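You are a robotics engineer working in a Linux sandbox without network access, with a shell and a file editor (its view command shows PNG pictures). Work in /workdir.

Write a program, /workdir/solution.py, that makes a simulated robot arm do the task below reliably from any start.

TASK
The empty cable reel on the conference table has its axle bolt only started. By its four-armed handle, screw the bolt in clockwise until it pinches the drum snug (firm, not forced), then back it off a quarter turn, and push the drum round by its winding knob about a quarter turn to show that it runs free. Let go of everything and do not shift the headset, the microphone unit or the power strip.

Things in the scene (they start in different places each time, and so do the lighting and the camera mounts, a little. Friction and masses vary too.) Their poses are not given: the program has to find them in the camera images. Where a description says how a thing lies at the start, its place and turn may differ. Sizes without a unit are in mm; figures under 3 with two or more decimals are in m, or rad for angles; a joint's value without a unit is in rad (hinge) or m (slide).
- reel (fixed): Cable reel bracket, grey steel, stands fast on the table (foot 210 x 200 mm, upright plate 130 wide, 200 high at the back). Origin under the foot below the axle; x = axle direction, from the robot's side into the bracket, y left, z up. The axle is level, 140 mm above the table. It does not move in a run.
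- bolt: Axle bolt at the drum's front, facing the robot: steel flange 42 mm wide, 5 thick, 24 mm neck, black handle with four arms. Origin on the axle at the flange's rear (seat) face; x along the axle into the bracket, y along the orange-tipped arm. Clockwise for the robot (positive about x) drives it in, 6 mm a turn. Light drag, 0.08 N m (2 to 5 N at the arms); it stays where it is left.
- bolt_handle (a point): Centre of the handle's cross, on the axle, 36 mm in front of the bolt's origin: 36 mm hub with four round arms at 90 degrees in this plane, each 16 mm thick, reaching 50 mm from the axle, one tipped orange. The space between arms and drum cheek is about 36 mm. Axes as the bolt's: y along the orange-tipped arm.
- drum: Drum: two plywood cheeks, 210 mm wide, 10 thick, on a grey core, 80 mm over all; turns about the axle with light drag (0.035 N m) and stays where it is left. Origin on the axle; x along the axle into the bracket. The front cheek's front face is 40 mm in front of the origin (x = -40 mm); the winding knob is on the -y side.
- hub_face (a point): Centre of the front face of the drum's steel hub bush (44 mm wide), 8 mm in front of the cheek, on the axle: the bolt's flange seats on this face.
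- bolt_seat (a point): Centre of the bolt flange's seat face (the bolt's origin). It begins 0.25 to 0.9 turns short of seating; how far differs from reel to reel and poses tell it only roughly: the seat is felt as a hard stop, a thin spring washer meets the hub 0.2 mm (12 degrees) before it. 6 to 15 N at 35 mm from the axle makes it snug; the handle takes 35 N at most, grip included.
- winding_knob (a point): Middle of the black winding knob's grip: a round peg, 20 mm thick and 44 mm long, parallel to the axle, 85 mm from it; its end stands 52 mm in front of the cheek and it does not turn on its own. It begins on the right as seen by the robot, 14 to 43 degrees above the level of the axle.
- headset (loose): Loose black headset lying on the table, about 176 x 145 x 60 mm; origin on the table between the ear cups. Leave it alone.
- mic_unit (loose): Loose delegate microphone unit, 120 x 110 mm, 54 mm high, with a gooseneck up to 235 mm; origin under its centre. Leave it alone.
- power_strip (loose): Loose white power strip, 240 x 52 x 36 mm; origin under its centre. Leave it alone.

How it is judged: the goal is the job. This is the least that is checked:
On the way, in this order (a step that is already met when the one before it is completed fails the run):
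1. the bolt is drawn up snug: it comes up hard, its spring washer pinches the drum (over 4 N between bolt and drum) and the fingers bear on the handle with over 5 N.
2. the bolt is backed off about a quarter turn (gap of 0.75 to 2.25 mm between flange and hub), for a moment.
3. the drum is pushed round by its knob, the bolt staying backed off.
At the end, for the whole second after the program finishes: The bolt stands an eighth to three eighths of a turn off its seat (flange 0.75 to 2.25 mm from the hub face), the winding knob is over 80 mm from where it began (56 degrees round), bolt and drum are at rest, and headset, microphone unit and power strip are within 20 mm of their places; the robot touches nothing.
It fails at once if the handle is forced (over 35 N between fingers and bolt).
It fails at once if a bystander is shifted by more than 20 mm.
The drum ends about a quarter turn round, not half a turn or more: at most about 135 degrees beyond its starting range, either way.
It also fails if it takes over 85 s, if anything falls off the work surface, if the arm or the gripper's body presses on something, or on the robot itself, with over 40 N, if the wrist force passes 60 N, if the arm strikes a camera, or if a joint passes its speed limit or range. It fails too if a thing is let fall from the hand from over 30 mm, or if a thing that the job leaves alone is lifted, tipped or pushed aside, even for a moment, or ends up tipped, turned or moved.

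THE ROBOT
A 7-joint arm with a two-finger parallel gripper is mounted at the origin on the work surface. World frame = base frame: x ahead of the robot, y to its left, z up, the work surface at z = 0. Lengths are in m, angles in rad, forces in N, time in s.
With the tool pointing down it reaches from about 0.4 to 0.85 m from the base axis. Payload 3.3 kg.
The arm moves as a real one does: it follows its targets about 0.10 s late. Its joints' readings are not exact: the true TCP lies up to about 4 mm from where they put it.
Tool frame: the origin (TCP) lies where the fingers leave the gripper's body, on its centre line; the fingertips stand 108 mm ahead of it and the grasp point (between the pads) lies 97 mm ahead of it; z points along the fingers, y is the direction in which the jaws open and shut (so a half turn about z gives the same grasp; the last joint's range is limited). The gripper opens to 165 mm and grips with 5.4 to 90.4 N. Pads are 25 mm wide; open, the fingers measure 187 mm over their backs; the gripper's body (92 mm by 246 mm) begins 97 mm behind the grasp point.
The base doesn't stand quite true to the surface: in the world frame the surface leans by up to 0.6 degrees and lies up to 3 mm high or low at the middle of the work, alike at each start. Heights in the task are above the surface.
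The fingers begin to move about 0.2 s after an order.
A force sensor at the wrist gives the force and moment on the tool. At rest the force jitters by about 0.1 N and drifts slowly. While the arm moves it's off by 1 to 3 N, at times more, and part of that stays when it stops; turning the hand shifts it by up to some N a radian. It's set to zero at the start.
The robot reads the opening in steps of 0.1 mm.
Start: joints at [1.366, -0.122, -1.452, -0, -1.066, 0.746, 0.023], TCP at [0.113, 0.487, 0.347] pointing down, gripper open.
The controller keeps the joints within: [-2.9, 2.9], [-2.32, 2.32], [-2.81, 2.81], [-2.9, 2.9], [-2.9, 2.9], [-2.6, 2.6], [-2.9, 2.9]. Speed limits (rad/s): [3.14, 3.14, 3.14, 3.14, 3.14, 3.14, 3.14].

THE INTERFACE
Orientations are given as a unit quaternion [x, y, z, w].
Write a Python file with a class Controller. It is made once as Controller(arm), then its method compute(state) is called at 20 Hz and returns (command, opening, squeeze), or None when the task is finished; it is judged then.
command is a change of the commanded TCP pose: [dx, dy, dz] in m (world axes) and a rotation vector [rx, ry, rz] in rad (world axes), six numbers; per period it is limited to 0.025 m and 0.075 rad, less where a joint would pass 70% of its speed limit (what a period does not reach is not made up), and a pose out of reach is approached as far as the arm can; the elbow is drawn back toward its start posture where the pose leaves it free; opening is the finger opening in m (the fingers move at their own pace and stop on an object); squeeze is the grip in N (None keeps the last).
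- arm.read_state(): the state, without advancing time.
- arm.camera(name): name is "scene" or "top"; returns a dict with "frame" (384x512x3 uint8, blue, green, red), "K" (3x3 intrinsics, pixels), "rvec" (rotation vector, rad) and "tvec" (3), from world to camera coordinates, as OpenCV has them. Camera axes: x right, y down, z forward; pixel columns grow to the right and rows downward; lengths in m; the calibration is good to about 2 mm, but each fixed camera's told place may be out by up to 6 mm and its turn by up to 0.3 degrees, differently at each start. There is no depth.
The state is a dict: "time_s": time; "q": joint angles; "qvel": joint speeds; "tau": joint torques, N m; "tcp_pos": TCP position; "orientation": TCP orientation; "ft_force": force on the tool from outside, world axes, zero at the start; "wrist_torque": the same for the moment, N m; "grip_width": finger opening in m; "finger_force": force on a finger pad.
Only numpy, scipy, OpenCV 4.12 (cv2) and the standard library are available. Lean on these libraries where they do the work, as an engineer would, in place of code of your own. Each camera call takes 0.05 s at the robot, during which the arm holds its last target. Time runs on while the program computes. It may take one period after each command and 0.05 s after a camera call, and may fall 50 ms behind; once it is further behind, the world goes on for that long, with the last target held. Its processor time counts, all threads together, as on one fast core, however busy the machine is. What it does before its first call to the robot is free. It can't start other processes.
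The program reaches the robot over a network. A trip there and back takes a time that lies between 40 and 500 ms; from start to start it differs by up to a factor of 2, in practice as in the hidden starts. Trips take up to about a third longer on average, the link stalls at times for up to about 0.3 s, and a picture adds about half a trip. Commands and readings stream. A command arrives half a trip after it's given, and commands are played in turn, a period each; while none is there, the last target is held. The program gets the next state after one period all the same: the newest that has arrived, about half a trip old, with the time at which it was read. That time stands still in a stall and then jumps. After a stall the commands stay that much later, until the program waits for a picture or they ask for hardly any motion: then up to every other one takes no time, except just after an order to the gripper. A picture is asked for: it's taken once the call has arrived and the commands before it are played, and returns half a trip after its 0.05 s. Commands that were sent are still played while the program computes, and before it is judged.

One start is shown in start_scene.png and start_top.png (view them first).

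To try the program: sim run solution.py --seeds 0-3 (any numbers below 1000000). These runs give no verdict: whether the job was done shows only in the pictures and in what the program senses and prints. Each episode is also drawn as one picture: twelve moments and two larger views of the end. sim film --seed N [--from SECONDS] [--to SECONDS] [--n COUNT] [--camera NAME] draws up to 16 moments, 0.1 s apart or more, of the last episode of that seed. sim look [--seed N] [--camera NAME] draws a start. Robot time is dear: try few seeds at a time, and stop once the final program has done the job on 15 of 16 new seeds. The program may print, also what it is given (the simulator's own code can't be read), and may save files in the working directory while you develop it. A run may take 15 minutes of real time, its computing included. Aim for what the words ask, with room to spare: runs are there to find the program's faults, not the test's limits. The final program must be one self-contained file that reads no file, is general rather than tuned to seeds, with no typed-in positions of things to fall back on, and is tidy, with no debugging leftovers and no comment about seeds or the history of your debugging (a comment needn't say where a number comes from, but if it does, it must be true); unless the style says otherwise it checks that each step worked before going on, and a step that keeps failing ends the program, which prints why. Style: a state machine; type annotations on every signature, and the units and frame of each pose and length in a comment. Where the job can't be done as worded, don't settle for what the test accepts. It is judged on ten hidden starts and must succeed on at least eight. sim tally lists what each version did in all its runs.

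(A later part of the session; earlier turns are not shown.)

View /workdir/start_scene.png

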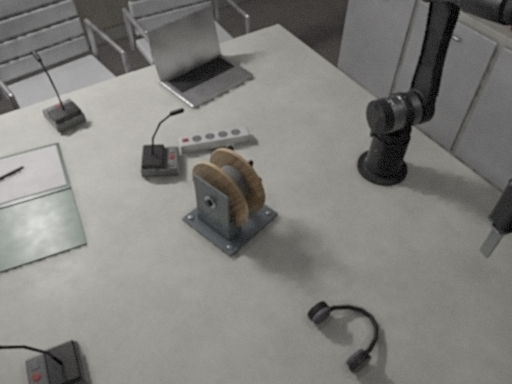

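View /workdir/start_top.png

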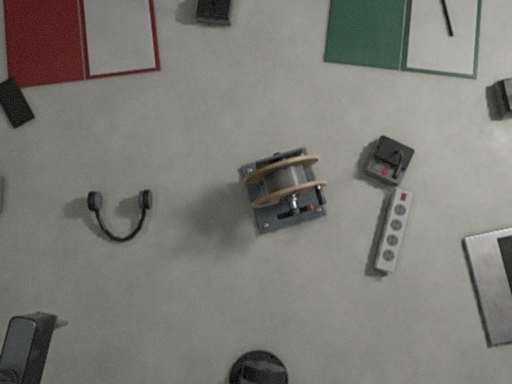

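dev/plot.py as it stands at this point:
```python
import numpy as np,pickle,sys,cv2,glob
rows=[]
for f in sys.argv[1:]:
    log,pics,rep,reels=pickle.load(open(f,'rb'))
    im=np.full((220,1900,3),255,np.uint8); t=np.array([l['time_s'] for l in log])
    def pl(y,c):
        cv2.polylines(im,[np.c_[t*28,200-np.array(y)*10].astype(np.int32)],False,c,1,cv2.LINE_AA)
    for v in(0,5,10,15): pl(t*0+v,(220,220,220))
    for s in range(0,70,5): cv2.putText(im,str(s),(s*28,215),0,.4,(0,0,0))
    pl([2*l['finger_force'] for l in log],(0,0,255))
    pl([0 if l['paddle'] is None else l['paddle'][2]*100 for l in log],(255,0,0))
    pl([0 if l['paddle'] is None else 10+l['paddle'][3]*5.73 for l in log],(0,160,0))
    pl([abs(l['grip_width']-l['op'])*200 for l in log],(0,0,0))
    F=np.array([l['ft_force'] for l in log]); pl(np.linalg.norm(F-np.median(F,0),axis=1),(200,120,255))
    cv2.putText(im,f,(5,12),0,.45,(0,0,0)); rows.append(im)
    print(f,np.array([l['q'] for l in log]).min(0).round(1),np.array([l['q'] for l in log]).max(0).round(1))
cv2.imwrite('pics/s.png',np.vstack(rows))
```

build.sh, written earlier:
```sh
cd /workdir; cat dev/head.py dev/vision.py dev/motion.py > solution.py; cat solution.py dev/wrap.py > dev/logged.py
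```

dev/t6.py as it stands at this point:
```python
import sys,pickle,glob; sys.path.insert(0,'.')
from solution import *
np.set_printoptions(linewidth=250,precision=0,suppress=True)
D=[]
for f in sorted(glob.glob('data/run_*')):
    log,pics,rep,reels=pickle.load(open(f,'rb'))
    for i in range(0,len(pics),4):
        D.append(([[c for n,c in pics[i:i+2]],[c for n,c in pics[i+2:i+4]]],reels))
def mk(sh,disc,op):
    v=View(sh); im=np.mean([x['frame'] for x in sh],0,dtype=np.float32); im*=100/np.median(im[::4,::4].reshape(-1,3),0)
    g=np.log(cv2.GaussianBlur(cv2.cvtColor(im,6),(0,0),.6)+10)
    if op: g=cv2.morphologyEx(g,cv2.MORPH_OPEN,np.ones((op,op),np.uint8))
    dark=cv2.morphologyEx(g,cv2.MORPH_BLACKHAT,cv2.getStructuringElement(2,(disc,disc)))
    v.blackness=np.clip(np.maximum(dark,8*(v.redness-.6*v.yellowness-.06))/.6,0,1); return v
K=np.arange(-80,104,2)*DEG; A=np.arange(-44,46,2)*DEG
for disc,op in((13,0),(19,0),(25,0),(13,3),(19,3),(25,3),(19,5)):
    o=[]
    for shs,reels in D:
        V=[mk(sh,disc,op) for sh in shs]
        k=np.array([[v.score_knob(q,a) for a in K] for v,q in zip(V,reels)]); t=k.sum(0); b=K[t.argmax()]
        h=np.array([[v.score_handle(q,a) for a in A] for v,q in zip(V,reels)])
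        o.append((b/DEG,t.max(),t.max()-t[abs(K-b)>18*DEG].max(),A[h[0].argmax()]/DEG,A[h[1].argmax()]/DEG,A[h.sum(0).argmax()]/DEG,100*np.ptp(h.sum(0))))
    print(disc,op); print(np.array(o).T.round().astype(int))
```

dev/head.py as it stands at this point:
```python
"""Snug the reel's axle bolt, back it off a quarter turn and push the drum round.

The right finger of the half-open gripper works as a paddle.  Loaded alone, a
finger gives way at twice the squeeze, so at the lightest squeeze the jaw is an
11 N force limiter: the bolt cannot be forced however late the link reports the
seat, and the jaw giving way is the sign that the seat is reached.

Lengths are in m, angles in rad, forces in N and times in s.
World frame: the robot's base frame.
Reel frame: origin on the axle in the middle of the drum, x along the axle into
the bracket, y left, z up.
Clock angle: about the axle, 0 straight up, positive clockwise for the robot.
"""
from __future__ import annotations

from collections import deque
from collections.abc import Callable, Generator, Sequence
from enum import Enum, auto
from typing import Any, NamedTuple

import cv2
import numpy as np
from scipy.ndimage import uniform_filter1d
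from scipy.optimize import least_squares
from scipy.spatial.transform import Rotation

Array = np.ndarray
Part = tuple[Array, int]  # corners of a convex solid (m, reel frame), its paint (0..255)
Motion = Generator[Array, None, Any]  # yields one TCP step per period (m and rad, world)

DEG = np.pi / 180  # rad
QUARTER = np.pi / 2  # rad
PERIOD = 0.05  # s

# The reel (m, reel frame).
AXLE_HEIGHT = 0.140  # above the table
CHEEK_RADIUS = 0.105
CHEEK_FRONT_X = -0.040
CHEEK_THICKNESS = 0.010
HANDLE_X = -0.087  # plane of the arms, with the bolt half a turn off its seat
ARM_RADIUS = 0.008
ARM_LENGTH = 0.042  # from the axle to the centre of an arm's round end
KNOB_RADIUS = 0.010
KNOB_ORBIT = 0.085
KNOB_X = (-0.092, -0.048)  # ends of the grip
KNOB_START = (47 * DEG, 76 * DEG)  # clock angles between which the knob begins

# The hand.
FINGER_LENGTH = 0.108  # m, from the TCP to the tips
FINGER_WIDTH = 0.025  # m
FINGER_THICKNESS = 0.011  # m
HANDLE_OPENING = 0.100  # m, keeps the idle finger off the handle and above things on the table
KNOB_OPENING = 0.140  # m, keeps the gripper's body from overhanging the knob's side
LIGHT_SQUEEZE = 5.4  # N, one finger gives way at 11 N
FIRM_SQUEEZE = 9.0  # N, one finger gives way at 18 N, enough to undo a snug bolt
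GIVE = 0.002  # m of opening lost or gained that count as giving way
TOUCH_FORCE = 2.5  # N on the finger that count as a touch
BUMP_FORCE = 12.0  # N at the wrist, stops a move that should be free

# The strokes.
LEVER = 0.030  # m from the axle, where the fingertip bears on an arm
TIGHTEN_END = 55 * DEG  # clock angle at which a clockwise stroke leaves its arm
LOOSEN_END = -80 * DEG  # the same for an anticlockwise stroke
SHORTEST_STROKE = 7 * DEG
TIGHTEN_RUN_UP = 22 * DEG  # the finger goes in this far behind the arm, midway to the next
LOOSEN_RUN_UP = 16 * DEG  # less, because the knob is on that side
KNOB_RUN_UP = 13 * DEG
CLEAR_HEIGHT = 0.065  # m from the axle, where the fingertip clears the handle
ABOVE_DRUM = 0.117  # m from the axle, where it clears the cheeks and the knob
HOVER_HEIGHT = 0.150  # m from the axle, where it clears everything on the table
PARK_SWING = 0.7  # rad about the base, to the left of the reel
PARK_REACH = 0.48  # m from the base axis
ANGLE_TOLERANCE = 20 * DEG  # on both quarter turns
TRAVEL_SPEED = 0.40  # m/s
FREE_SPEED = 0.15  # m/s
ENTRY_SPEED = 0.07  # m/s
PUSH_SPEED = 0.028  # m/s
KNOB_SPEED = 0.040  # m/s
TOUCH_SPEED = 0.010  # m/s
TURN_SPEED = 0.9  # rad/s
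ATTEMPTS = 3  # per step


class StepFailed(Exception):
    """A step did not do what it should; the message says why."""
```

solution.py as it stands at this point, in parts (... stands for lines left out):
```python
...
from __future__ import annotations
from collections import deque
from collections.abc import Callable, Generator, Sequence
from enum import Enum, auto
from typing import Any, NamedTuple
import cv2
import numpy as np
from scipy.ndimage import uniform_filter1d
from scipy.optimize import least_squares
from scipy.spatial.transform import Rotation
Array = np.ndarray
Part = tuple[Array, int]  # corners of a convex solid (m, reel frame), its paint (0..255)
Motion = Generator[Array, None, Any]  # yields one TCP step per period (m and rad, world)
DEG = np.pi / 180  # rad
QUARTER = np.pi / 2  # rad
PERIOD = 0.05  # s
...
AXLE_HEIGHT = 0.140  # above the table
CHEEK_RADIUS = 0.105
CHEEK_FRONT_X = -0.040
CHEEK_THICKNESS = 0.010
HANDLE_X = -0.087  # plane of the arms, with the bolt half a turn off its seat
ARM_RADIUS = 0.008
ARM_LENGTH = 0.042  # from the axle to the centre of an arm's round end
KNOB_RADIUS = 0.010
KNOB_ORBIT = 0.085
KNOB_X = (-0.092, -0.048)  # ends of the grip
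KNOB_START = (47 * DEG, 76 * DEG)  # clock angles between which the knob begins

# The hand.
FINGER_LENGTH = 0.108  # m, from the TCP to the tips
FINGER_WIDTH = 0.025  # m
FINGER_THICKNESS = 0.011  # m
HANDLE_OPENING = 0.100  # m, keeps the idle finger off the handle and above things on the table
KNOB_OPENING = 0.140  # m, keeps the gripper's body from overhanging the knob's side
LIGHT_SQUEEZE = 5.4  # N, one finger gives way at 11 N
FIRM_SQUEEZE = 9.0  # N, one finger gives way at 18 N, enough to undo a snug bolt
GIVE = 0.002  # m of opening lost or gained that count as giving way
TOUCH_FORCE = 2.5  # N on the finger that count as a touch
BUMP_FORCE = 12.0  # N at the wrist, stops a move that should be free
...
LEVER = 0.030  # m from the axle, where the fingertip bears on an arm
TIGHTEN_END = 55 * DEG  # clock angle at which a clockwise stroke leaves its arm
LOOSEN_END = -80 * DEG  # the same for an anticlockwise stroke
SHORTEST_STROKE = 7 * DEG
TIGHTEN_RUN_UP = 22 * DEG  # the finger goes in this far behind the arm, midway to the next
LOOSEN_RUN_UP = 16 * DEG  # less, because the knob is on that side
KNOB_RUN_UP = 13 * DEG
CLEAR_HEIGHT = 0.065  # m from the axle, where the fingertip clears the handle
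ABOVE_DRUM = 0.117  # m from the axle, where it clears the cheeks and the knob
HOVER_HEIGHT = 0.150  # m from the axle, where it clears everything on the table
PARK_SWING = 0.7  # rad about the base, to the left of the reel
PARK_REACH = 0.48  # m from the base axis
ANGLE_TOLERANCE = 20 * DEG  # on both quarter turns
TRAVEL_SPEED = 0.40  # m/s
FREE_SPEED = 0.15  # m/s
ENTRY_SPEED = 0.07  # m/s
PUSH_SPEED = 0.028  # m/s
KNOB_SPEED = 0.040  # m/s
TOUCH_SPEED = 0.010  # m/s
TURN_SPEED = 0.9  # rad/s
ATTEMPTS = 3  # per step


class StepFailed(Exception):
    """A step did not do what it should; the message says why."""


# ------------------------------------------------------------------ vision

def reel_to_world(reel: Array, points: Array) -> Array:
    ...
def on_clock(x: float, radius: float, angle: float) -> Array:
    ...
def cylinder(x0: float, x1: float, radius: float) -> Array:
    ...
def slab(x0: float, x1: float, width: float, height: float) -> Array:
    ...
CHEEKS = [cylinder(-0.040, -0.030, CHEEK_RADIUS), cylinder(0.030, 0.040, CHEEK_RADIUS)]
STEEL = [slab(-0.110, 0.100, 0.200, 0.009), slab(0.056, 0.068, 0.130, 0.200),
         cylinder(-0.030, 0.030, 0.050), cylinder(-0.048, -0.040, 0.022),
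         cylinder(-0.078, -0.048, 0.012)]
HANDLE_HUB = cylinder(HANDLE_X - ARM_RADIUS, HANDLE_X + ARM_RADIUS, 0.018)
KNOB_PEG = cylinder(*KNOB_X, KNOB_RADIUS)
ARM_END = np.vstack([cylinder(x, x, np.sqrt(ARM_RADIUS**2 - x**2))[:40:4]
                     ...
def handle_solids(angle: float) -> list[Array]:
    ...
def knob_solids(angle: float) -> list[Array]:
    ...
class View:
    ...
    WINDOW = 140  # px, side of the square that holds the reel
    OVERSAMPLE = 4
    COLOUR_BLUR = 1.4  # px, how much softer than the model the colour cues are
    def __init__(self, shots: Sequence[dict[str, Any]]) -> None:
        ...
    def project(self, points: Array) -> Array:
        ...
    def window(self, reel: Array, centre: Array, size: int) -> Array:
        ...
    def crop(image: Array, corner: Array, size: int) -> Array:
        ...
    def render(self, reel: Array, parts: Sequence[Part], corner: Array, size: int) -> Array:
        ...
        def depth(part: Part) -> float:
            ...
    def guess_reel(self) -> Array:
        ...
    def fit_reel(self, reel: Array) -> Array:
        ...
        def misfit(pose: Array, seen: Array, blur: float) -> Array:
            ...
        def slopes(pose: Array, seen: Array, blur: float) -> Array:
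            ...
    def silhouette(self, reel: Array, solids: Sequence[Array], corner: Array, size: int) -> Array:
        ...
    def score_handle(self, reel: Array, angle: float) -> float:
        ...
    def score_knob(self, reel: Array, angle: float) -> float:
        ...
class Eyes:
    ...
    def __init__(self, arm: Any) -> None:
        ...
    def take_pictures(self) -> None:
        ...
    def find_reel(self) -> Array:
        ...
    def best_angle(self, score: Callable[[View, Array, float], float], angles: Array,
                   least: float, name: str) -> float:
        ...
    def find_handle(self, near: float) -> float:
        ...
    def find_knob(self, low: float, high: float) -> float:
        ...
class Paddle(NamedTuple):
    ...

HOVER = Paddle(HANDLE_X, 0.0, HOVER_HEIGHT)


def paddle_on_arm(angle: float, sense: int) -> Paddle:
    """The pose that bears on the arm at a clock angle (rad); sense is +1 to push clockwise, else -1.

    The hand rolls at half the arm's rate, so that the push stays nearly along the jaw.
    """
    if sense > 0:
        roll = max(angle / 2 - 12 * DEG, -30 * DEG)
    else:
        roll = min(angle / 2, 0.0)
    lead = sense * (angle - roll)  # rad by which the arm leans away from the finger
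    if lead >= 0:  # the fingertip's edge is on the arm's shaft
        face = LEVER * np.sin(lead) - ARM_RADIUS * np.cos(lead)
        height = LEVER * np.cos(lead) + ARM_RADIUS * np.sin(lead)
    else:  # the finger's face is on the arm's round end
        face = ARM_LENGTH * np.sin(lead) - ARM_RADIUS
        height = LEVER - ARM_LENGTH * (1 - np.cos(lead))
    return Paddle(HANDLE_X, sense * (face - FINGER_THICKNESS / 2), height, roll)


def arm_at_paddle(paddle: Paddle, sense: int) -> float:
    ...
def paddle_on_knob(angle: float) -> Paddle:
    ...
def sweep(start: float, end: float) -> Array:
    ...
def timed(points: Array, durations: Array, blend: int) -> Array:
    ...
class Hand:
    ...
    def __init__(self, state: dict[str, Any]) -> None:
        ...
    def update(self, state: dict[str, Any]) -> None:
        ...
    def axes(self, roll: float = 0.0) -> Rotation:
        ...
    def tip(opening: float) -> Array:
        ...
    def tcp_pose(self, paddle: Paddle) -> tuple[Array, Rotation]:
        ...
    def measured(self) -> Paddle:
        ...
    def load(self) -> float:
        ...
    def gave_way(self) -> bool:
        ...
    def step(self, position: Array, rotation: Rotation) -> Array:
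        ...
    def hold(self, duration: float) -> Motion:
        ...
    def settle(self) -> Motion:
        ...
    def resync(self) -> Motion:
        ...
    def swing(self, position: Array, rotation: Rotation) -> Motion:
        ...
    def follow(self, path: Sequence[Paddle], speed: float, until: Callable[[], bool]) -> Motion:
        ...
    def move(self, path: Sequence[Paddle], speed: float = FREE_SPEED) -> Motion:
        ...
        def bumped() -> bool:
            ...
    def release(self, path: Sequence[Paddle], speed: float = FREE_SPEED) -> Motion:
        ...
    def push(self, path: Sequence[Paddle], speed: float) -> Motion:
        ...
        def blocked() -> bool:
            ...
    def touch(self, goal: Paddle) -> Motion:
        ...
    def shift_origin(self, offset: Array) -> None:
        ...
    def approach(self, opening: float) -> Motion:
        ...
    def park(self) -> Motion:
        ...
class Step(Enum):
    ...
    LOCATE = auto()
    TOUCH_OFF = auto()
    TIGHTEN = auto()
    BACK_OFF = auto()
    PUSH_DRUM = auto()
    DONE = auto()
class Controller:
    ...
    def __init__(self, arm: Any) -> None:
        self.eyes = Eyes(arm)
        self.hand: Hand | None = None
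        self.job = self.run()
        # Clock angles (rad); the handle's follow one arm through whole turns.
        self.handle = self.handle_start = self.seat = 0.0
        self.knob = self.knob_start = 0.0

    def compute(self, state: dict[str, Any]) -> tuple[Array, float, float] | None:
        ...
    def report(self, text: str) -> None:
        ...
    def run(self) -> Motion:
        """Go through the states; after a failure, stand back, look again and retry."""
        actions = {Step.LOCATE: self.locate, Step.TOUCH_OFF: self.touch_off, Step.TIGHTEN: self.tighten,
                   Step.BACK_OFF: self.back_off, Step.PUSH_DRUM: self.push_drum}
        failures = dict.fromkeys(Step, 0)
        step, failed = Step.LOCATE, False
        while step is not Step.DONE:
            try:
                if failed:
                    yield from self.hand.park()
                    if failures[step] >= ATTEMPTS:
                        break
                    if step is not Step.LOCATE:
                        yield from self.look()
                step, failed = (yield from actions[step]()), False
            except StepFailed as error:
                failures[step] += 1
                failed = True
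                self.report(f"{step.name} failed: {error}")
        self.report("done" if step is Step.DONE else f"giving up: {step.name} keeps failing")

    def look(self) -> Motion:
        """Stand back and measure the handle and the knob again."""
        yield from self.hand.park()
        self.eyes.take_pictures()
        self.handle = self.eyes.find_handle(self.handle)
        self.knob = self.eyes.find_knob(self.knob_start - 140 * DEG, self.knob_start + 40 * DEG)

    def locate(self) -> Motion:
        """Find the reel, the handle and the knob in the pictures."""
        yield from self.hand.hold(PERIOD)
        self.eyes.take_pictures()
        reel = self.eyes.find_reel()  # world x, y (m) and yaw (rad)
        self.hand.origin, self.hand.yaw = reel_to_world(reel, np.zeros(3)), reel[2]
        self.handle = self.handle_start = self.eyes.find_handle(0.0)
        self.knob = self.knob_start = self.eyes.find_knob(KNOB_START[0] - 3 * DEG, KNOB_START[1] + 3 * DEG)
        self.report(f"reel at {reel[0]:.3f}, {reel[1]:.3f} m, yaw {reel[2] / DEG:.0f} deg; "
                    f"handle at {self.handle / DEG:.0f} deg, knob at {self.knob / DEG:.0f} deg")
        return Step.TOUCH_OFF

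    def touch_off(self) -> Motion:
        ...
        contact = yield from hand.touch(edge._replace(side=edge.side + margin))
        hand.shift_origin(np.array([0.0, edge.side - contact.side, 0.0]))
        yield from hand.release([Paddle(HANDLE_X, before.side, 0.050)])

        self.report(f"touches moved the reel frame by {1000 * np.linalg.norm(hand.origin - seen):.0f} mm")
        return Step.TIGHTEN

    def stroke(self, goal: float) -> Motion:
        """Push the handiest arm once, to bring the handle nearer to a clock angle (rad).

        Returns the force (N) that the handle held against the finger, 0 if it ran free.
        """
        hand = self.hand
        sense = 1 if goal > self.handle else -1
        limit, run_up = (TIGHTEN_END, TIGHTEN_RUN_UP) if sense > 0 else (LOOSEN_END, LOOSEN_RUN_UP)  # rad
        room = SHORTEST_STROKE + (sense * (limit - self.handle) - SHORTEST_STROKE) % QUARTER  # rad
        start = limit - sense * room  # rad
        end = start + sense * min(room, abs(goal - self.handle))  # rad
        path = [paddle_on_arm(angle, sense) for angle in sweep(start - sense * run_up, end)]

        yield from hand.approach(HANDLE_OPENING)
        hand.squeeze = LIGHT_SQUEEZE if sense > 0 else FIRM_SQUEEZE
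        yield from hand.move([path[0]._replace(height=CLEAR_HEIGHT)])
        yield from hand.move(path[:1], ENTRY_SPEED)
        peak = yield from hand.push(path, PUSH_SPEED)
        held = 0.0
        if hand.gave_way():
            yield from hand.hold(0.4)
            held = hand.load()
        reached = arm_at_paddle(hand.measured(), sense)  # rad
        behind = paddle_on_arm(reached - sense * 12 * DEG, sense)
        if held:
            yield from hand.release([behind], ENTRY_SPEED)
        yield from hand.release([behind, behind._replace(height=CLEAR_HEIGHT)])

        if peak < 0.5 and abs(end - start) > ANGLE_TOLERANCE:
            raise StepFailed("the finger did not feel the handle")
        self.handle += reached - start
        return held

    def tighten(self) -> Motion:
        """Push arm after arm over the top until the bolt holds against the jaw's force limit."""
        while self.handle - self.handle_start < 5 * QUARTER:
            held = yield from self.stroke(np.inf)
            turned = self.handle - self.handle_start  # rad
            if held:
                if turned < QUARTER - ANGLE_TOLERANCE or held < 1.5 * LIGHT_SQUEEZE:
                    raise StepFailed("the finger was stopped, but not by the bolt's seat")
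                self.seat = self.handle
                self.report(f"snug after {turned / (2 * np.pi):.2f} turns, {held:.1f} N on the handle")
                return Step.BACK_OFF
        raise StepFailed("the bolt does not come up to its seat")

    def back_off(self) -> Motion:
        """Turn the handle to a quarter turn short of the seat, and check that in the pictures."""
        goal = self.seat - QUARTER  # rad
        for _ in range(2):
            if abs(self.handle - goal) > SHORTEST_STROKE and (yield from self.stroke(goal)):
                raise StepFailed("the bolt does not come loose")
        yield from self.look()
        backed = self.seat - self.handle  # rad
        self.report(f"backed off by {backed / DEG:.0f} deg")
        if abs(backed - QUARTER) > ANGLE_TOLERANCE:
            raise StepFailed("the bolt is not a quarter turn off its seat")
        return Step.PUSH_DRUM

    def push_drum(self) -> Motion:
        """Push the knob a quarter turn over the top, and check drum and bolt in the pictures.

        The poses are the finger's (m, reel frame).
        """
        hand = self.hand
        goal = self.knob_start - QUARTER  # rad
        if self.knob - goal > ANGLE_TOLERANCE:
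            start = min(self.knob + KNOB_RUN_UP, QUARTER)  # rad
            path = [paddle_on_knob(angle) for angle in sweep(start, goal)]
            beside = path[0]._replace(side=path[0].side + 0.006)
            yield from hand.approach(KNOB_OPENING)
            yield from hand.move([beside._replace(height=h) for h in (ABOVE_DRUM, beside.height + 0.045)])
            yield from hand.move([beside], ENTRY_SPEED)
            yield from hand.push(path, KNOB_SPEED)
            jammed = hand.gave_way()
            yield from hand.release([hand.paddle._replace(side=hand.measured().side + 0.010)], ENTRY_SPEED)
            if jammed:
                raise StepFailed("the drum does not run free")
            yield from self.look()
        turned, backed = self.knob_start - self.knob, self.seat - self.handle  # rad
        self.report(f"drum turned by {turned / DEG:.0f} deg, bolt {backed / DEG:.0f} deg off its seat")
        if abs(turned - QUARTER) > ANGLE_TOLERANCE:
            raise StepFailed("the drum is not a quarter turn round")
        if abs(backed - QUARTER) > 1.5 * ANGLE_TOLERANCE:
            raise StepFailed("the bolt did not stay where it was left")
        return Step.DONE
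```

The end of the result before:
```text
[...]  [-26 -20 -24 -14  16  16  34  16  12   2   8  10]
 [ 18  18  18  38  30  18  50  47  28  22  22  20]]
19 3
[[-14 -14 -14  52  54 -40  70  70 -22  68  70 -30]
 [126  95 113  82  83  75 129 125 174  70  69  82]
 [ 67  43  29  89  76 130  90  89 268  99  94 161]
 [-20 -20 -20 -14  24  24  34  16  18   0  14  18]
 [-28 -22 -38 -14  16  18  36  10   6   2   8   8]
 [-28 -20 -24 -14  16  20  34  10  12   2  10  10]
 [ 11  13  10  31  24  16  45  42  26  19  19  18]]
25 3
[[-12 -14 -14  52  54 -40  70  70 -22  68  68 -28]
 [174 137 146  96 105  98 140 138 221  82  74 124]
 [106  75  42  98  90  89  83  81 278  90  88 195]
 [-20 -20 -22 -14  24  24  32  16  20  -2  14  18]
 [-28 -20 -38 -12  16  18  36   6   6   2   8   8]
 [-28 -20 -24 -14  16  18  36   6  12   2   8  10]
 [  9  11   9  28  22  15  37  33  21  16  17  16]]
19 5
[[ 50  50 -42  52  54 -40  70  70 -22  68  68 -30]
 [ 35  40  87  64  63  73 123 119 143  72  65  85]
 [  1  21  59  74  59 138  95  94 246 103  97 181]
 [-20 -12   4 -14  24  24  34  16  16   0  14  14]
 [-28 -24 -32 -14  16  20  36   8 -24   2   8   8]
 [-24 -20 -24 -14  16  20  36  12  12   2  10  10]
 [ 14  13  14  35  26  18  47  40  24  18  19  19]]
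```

```bash
cd /workdir; python3 - <<'E'
s=open('dev/t6.py').read()
i=s.index('for disc,op in')
s=s[:i]+'''
def sk(v,q,a,h,v0):
    size=32; c=v.window(q,on_clock(np.mean(KNOB_X),KNOB_ORBIT,a),size)
    d=v.silhouette(q,knob_solids(a),c,size); o=v.silhouette(q,handle_solids(h)+STEEL[3:],c,size)
    e=2*v.crop(v.blackness,c,size)-1
    o=cv2.dilate(o,np.ones((3,3),np.uint8))
    return float(np.sum(d*(1-o)*e))
for disc,op in((13,0),(17,0),(21,0),(17,3),(21,3)):
    o=[]
    for shs,reels in D:
        V=[mk(sh,disc,op) for sh in shs]; V0=[mk(sh,13,0) for sh in shs]
        h=A[np.array([[v.score_handle(q,a) for a in A] for v,q in zip(V0,reels)]).sum(0).argmax()]
        k=np.array([[sk(v,q,a,h,0) for a in K] for v,q in zip(V,reels)]); t=k.sum(0); b=K[t.argmax()]
        o.append((b/DEG,t.max(),t.max()-t[abs(K-b)>18*DEG].max()))
    print(disc,op); print(np.array(o).T.round().astype(int))
'''
open('dev/t7.py','w').write(s)
E
python3 dev/t7.py
```

```text
13 0
[[ 50  52 -42  54  56 -40  70  70 -22  68  70 -32]
 [ 76  72  -1  50  44  63 125 126 156  69  72   1]
 [105 126  30  54  36 147  92  86 253  95 102 134]]
17 0
[[ 50  52 -14  52  54 -38  70  70 -22  70  70 -32]
 [ 80  77  19  94  92  66 132 132 163  76  78  17]
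 [ 48  60   7  93  80 125  89  85 248  99 103  90]]
21 0
[[ 50  52 -18  52  54 -38  72  72 -22  70  70 -28]
 [ 82  80 102 104 101  68 139 139 169  79  78  34]
 [ 14   6  61 101  87 103  86  84 234  96  89 120]]
17 3
[[ 50  50 -14  52  54 -38  70  70 -22  68  70 -30]
 [ 57  49   6  75  75  53 126 122 135  67  67 -13]
 [ 32  49  12  84  70 126  91  90 231 100  98 109]]
21 3
[[ 50  50 -12  52  54 -38  70  70 -22  68  68 -30]
 [ 62  56  46  87  87  60 134 130 161  76  71   3]
 [ 18   8  36  94  80 110  85  84 235 104  93 119]]
```

```bash
cd /workdir; python3 - <<'E'
def rep(a,b):
    global s
    assert s.count(a)==1,a
    s=s.replace(a,b)
s=open('dev/vision.py').read()
rep("-30.0,","-100.0,")
open('dev/vision.py','w').write(s)
s=open('dev/motion.py').read()
rep("        self.knob = self.knob_start = 0.0\n","        self.knob = self.knob_start = 0.0\n        self.knob_range = KNOB_START  # where the knob can be by now\n")
rep("self.eyes.find_knob(self.knob_start - 140 * DEG, self.knob_start + 40 * DEG)","self.eyes.find_knob(*self.knob_range)")
rep("self.eyes.find_knob(KNOB_START[0] - 3 * DEG, KNOB_START[1] + 3 * DEG)","self.eyes.find_knob(*self.knob_range)")
rep("            yield from hand.push(path, KNOB_SPEED)\n","            self.knob_range = (goal - QUARTER / 2, QUARTER)\n            yield from hand.push(path, KNOB_SPEED)\n")
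rep('''                    if failures[step] >= ATTEMPTS:
                        break
''','''                    if failures[step] >= ATTEMPTS or self.hand.state["time_s"] > LAST_RETRY:
                        self.report(f"giving up on {step.name}: no attempt or no time is left")
                        return
''')
rep('''self.report("done" if step is Step.DONE else f"giving up: {step.name} keeps failing")''','self.report("done")')
open('dev/motion.py','w').write(s)
s=open('dev/head.py').read()
rep("KNOB_START = (47 * DEG, 76 * DEG)  # clock angles between which the knob begins","KNOB_START = (44 * DEG, 81 * DEG)  # clock angles between which the knob begins, with some slack")
rep("ATTEMPTS = 3  # per step\n","ATTEMPTS = 3  # per step\nLAST_RETRY = 68.0  # s, after which a retry would run over the time allowed\n")
rep("more than","more than") if 0 else None
open('dev/head.py','w').write(s)
E
sh dev/build.sh; sim run solution.py --seeds 103,105,116,120
```

```text
seed 103: ran (57.4 s, 0.19 s of it while the program computed)
  peaks (forces smoothed over 0.04 s; joint_speed as a share of its limit): {'wrist_N': 16.12, 'joint_speed': 0.35}
  printed:
      0.0 s  reel at 0.621, -0.128 m, yaw 12 deg; handle at 10 deg, knob at 52 deg
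     15.9 s  touches moved the reel frame by 8 mm
     32.8 s  snug after 0.35 turns, 10.5 N on the handle
     43.1 s  backed off by 91 deg
     55.5 s  drum turned by 91 deg, bolt 85 deg off its seat
     55.5 s  done
seed 105: ran (59.25 s, 0.2 s of it while the program computed)
  peaks (forces smoothed over 0.04 s; joint_speed as a share of its limit): {'wrist_N': 14.31, 'joint_speed': 0.29}
  printed:
      0.0 s  reel at 0.609, 0.142 m, yaw 0 deg; handle at 16 deg, knob at 70 deg
     15.3 s  touches moved the reel frame by 7 mm
     35.2 s  snug after 0.63 turns, 10.6 N on the handle
     45.3 s  backed off by 93 deg
     57.3 s  drum turned by 95 deg, bolt 91 deg off its seat
     57.3 s  done
seed 116: ran (62.67 s, 0.2 s of it while the program computed)
  peaks (forces smoothed over 0.04 s; joint_speed as a share of its limit): {'wrist_N': 14.87, 'joint_speed': 0.36}
  printed:
      0.0 s  reel at 0.553, 0.149 m, yaw 15 deg; handle at 14 deg, knob at 56 deg
     15.5 s  touches moved the reel frame by 7 mm
     38.3 s  snug after 0.59 turns, 10.6 N on the handle
     48.6 s  backed off by 86 deg
     60.6 s  drum turned by 91 deg, bolt 96 deg off its seat
     60.6 s  done
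seed 120: stopped at 85.00 s: out of time (85.0 s, 0.17 s of it while the program computed)
  peaks (forces smoothed over 0.04 s; joint_speed as a share of its limit): {'wrist_N': 12.44, 'joint_speed': 0.31}
  printed:
      0.0 s  reel at 0.674, -0.152 m, yaw 5 deg; handle at 32 deg, knob at 62 deg
     15.6 s  touches moved the reel frame by 3 mm
seed 103 drawn, picture: /workdir/pics/film_18_103.png
seed 105 drawn, picture: /workdir/pics/film_18_105.png
seed 116 drawn, picture: /workdir/pics/film_18_116.png
seed 120 drawn, picture: /workdir/pics/film_18_120.png
4 run
```

```bash
cd /workdir; sim film --seed 120 --from 60 --to 67.5 --n 16
```

```text
picture: /workdir/pics/part_0_120.png
```

View /workdir/pics/part_0_120.png

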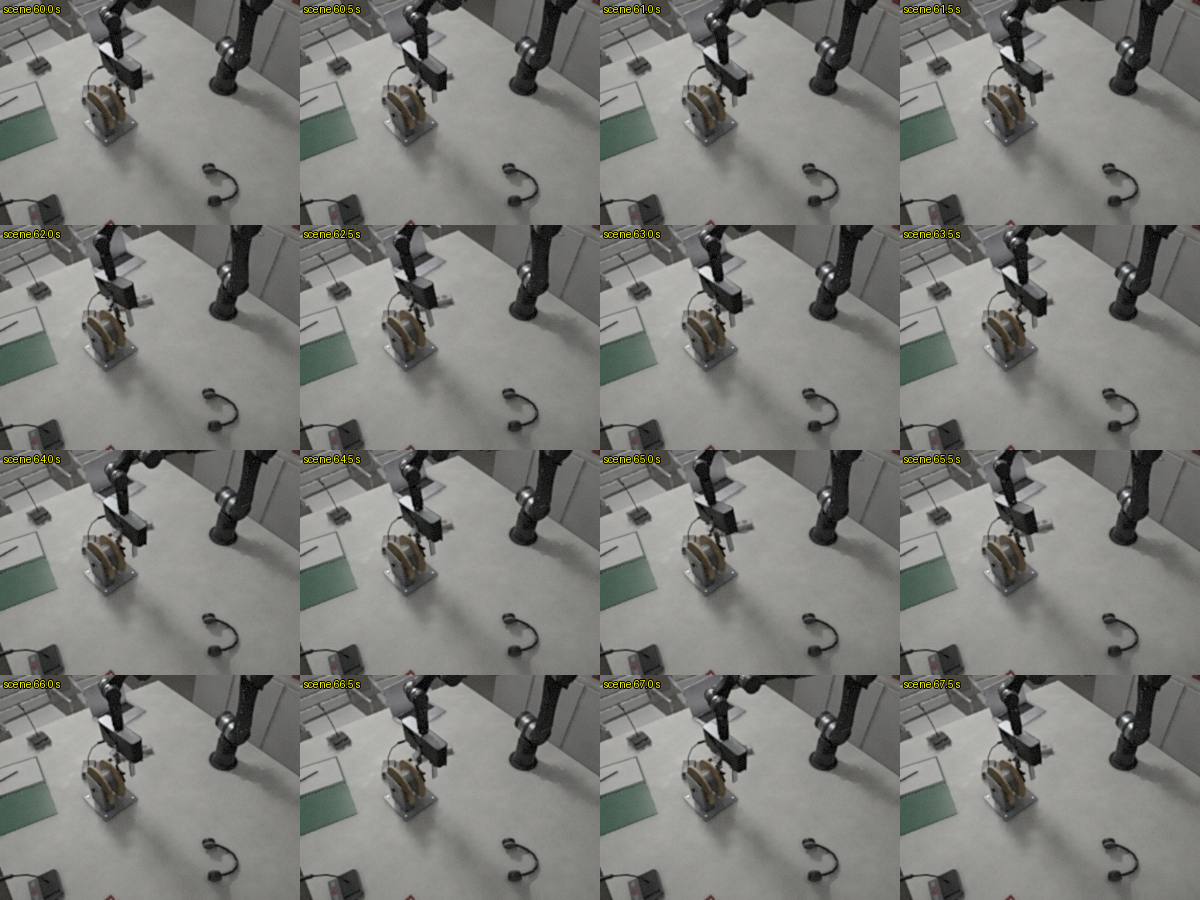

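```bash
cd /workdir; python3 - <<'E'
def rep(a,b):
    global s
    assert s.count(a)==1,a
    s=s.replace(a,b)
s=open('dev/motion.py').read()
rep("def stroke(self, goal: float) -> Motion:","def stroke(self, goal: float, first: bool) -> Motion:")
rep('''        Returns the force (N) that the handle held''','''        An arm that the stroke before left a little short of its end is passed over for the next.
        Returns the force (N) that the handle held''')
rep('''        room = SHORTEST_STROKE + (sense * (limit - self.handle) - SHORTEST_STROKE) % QUARTER  # rad
''','''        shortest = SHORTEST_STROKE if first else STROKE_LAG  # rad
        room = shortest + (sense * (limit - self.handle) - shortest) % QUARTER  # rad
''')
rep('''        while self.handle - self.handle_start < 5 * QUARTER:
            held = yield from self.stroke(np.inf)
''','''        for count in range(MOST_STROKES):
            held = yield from self.stroke(np.inf, first=count == 0)
''')
rep('''        for _ in range(2):
            if abs(self.handle - goal) > SHORTEST_STROKE and (yield from self.stroke(goal)):''','''        for first in (True, False):
            if abs(self.handle - goal) > SHORTEST_STROKE and (yield from self.stroke(goal, first)):''')
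open('dev/motion.py','w').write(s)
s=open('dev/head.py').read()
rep("SHORTEST_STROKE = 7 * DEG\n","SHORTEST_STROKE = 7 * DEG\nSTROKE_LAG = 22 * DEG  # more than a stroke can fall short without the jaw giving way\nMOST_STROKES = 6  # clockwise; enough for more than a whole turn\n")
open('dev/head.py','w').write(s)
E
sh dev/build.sh; rm data/run_*; sim run dev/logged.py --seeds 120,116; python3 dev/plot.py data/run_*
```

View /workdir/pics/s.png

```text
seed 120: ran (60.71 s, 0.27 s of it while the program computed)
  peaks (forces smoothed over 0.04 s; joint_speed as a share of its limit): {'wrist_N': 16.57, 'joint_speed': 0.31}
  printed:
      0.0 s  reel at 0.674, -0.152 m, yaw 5 deg; handle at 32 deg, knob at 62 deg
     15.6 s  touches moved the reel frame by 3 mm
     35.7 s  snug after 0.52 turns, 10.5 N on the handle
     46.0 s  backed off by 89 deg
     58.6 s  drum turned by 93 deg, bolt 89 deg off its seat
     58.6 s  done
seed 116: ran (59.98 s, 0.32 s of it while the program computed)
  peaks (forces smoothed over 0.04 s; joint_speed as a share of its limit): {'wrist_N': 14.87, 'joint_speed': 0.36}
  printed:
      0.0 s  reel at 0.553, 0.149 m, yaw 15 deg; handle at 14 deg, knob at 56 deg
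     15.5 s  touches moved the reel frame by 7 mm
     35.3 s  snug after 0.59 turns, 10.6 N on the handle
     45.8 s  backed off by 85 deg
     57.8 s  drum turned by 91 deg, bolt 93 deg off its seat
     57.8 s  done
seed 116 drawn, picture: /workdir/pics/film_20_116.png
seed 120 drawn, picture: /workdir/pics/film_20_120.png
2 run
data/run_0.553_0.149.pkl [ 0.1 -0.3 -1.8 -0.5 -1.1  0.5 -0.2] [ 1.4  0.2 -1.3  0.3 -1.   0.8  0.7]
data/run_0.674_-0.152.pkl [-0.4 -0.2 -1.6 -0.7 -1.1  0.5 -0.4] [ 1.4  0.2 -1.1  0.3 -0.9  0.9  0.4]
```

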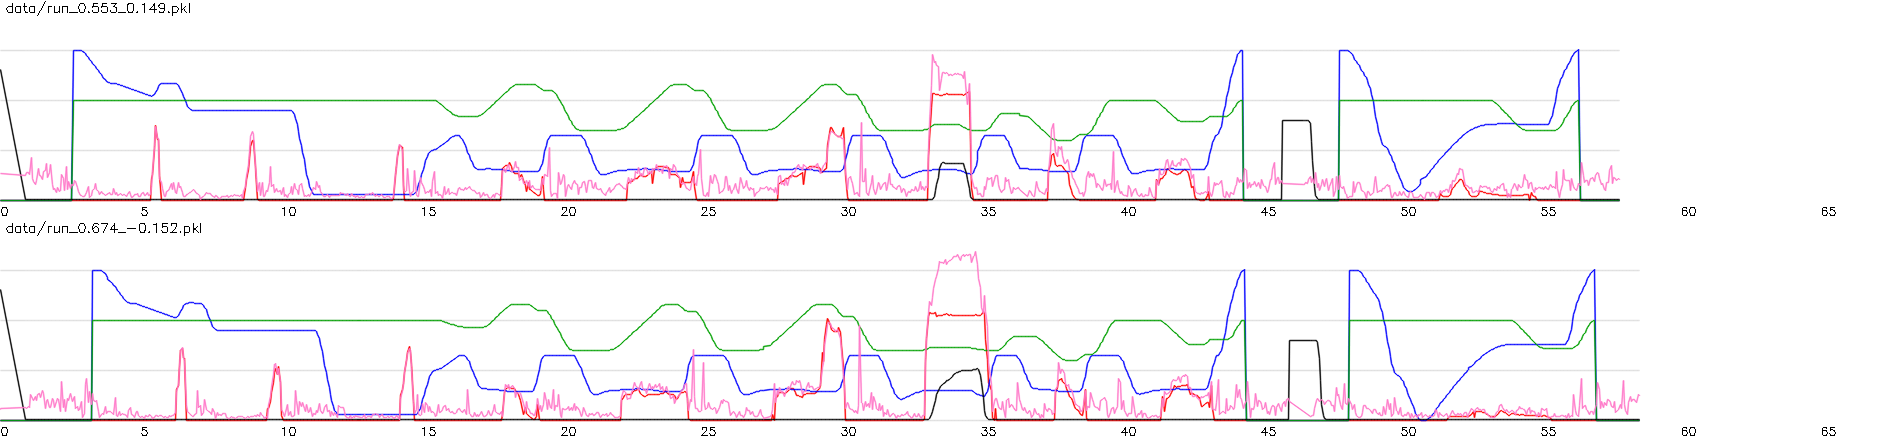

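```bash
cd /workdir; cat > dev/tq.py <<'E'
import numpy as np,pickle,sys
from scipy.spatial.transform import Rotation as Rot
np.set_printoptions(precision=1,suppress=True)
for f in sys.argv[2:]:
    log,pics,rep,reels=pickle.load(open(f,'rb'))
    ts=[t for t,x in rep if 'snug' in x][0]
    I=[i for i,l in enumerate(log) if ts-4<l['time_s']<ts and l['op']-l['grip_width']>.002]
    B=[l for l in log[I[0]-45:I[-1]+22] if l['finger_force']==0]
    f0=np.median([l['ft_force'] for l in B],0); m0=np.median([l['wrist_torque'] for l in B],0); out=[]
    for i in I:
        l=log[i]; R=Rot.from_quat(l['orientation']); ax=np.array([np.cos(l['yaw']),np.sin(l['yaw']),0])
        F=l['ft_force']-f0; Ft=R.inv().apply(F)
        side,h=l['meas'][1]+.0055,l['meas'][2]
        if side<-.008: h=np.sqrt(.042**2-(side+.008)**2)
        tq=Ft[1]*h+Ft[2]*side
        out.append(tq/.035)
        if sys.argv[1]=='v' and i%3==0: print('%.2f'%l['time_s'],Ft,np.array(l['meas'][1:4])*[1e3,1e3,57.3],round(l['paddle'][2]*1e3,1),'%.1f N at 35'%(tq/.035))
    print(f,'median %.1f p90 %.1f'%(np.median(out),np.percentile(out,90)),'side %.0f'%(side*1e3))
E
python3 dev/tq.py v data/run_*
```

```text
33.51 [ 1.5 10.   9.7] [-27.   29.8 -24.2] 30.1 5.4 N at 35
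33.66 [0.3 9.8 9.2] [-27.3  31.4 -24.2] 30.1 5.4 N at 35
33.81 [ 0.3 10.6  8.1] [-27.3  31.3 -24.2] 30.1 7.0 N at 35
33.96 [ 0.4 10.4  7.9] [-27.4  31.3 -24.2] 30.1 6.8 N at 35
34.11 [ 0.4 10.5  7.9] [-27.4  31.3 -24.2] 30.1 6.9 N at 35
34.26 [ 0.4 10.5  7.9] [-27.   31.6 -24.7] 29.7 7.0 N at 35
34.41 [-0.   9.4  8.6] [-25.7  32.7 -27. ] 28.1 5.8 N at 35
34.56 [-0.2  9.5  0.7] [-24.3  33.2 -29.3] 26.4 10.7 N at 35
data/run_0.553_0.149.pkl median 6.9 p90 7.6 side -19
33.35 [-0.4 11.2  7. ] [-28.8  27.2 -27.9] 29.9 7.8 N at 35
33.50 [-2.1 10.1 11.2] [-29.1  27.5 -27.9] 29.9 3.7 N at 35
33.65 [-2.  10.5 11.7] [-29.1  28.  -27.9] 29.9 3.8 N at 35
33.81 [-2.  10.3 11.5] [-29.   29.  -27.9] 29.9 3.7 N at 35
33.95 [-1.6 10.8 11.6] [-29.   29.6 -27.9] 29.9 4.3 N at 35
34.11 [-1.5 10.6 12.4] [-29.   29.9 -27.9] 29.9 3.6 N at 35
34.25 [-1.1 10.6 12.1] [-29.   30.  -27.9] 29.9 3.7 N at 35
34.41 [-1.1 10.8 12.5] [-29.   30.1 -27.9] 29.9 3.6 N at 35
34.56 [-1.1 10.7 12.4] [-29.   30.1 -27.9] 29.9 3.6 N at 35
34.71 [-0.7 10.8 11.5] [-28.9  30.3 -28.1] 29.3 4.4 N at 35
34.85 [-0.7 11.1 12.6] [-28.4  30.7 -28.9] 26.9 4.2 N at 35
35.01 [-0.1  9.6  9.2] [-27.8  32.7 -29.8] 24.5 4.9 N at 35
35.16 [ 3.6 10.7 -5.6] [-27.7  31.8 -30. ] 23.8 15.6 N at 35
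data/run_0.674_-0.152.pkl median 3.8 p90 8.8 side -22
```

```bash
cd /workdir; sed -i 's/+Ft\[2\]\*side/-Ft[2]*side/' dev/tq.py; python3 dev/tq.py q data/run_*; python3 - <<'E'
def rep(a,b):
    global s
    assert s.count(a)==1,a
    s=s.replace(a,b)
s=open('dev/motion.py').read()
rep('''    The hand rolls at half the arm's rate, so that the push stays nearly along the jaw.
''','''    The hand rolls at half the arm's rate, so that the push stays nearly along the jaw,
    and the tip sinks as it goes, so that friction adds little to the torque on a seated bolt.
''')
rep('''    if lead >= 0:  # the fingertip's edge is on the arm's shaft
        face = LEVER * np.sin(lead) - ARM_RADIUS * np.cos(lead)
        height = LEVER * np.cos(lead) + ARM_RADIUS * np.sin(lead)
    else:  # the finger's face is on the arm's round end
        face = ARM_LENGTH * np.sin(lead) - ARM_RADIUS
        height = LEVER - ARM_LENGTH * (1 - np.cos(lead))
''','''    height = np.interp(lead, [-15 * DEG, 40 * DEG], [0.034, 0.026])  # m above the axle
    if lead >= 0:  # the fingertip's edge is on the arm's shaft
        face = (height * np.sin(lead) - ARM_RADIUS) / np.cos(lead)  # m past the axle
    else:  # the finger's face is on the arm's round end
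        face = ARM_LENGTH * np.sin(lead) - ARM_RADIUS
''')
rep("shortest = SHORTEST_STROKE if first else STROKE_LAG","shortest = 0.0 if first else STROKE_LAG")
open('dev/motion.py','w').write(s)
s=open('dev/head.py').read()
rep("LEVER = 0.030  # m from the axle, where the fingertip bears on an arm\n","")
rep("SHORTEST_STROKE = 7 * DEG\n","SHORTEST_STROKE = 7 * DEG  # what is left of the back-off below this is let be\n")
open('dev/head.py','w').write(s)
E
sh dev/build.sh; rm data/run_*; sim run dev/logged.py --seeds 120,2,5,6; python3 dev/plot.py data/run_*;  python3 dev/tq.py q data/run_*
```

View /workdir/pics/s.png

```text
data/run_0.553_0.149.pkl median 16.7 p90 17.2 side -19
data/run_0.674_-0.152.pkl median 19.7 p90 20.4 side -22
seed 120: ran (59.09 s, 0.25 s of it while the program computed)
  peaks (forces smoothed over 0.04 s; joint_speed as a share of its limit): {'wrist_N': 13.01, 'joint_speed': 0.31}
  printed:
      0.0 s  reel at 0.674, -0.152 m, yaw 5 deg; handle at 32 deg, knob at 62 deg
     15.6 s  touches moved the reel frame by 3 mm
     34.4 s  snug after 0.52 turns, 10.8 N on the handle
     44.5 s  backed off by 90 deg
     57.0 s  drum turned by 93 deg, bolt 90 deg off its seat
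     57.0 s  done
seed 2: ran (54.98 s, 0.33 s of it while the program computed)
  peaks (forces smoothed over 0.04 s; joint_speed as a share of its limit): {'wrist_N': 11.62, 'joint_speed': 0.37}
  printed:
      0.0 s  reel at 0.545, -0.127 m, yaw -14 deg; handle at -26 deg, knob at 50 deg
     16.1 s  touches moved the reel frame by 10 mm
     31.0 s  snug after 0.52 turns, 10.8 N on the handle
     41.1 s  backed off by 91 deg
     53.0 s  drum turned by 93 deg, bolt 95 deg off its seat
     53.0 s  done
seed 5: ran (57.39 s, 0.28 s of it while the program computed)
  peaks (forces smoothed over 0.04 s; joint_speed as a share of its limit): {'wrist_N': 13.18, 'joint_speed': 0.32}
  printed:
      0.0 s  reel at 0.572, 0.051 m, yaw -8 deg; handle at -34 deg, knob at 56 deg
     14.8 s  touches moved the reel frame by 4 mm
     36.2 s  snug after 0.86 turns, 11.0 N on the handle
     43.6 s  backed off by 86 deg
     55.3 s  drum turned by 93 deg, bolt 88 deg off its seat
     55.3 s  done
seed 6: ran (52.72 s, 0.28 s of it while the program computed)
  peaks (forces smoothed over 0.04 s; joint_speed as a share of its limit): {'wrist_N': 11.61, 'joint_speed': 0.34}
  printed:
      0.0 s  reel at 0.592, -0.029 m, yaw -4 deg; handle at -44 deg, knob at 66 deg
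     14.9 s  touches moved the reel frame by 7 mm
     28.2 s  snug after 0.27 turns, 10.7 N on the handle
     38.2 s  backed off by 89 deg
     50.6 s  drum turned by 91 deg, bolt 93 deg off its seat
     50.6 s  done
seed 2 drawn, picture: /workdir/pics/film_24_2.png
seed 5 drawn, picture: /workdir/pics/film_24_5.png
seed 6 drawn, picture: /workdir/pics/film_24_6.png
seed 120 drawn, picture: /workdir/pics/film_24_120.png
4 run
data/run_0.545_-0.127.pkl [-0.4 -0.3 -1.8 -0.5 -1.1  0.5 -0.1] [ 1.4  0.1 -1.4  0.3 -1.   0.8  0.7]
data/run_0.572_0.051.pkl [-0.  -0.3 -1.8 -0.5 -1.1  0.5  0. ] [ 1.4  0.3 -1.2  0.3 -0.9  1.   0.8]
data/run_0.592_-0.029.pkl [-0.2 -0.3 -1.8 -0.5 -1.1  0.5 -0.1] [ 1.4  0.2 -1.3  0.3 -0.9  0.8  0.7]
data/run_0.674_-0.152.pkl [-0.4 -0.2 -1.6 -0.7 -1.1  0.5 -0.4] [ 1.4  0.2 -1.1  0.3 -0.9  0.9  0.4]
data/run_0.545_-0.127.pkl median 12.1 p90 12.4 side -5
data/run_0.572_0.051.pkl median 5.8 p90 6.5 side 3
data/run_0.592_-0.029.pkl median 13.8 p90 14.0 side -15
data/run_0.674_-0.152.pkl median 10.7 p90 13.3 side -23
```

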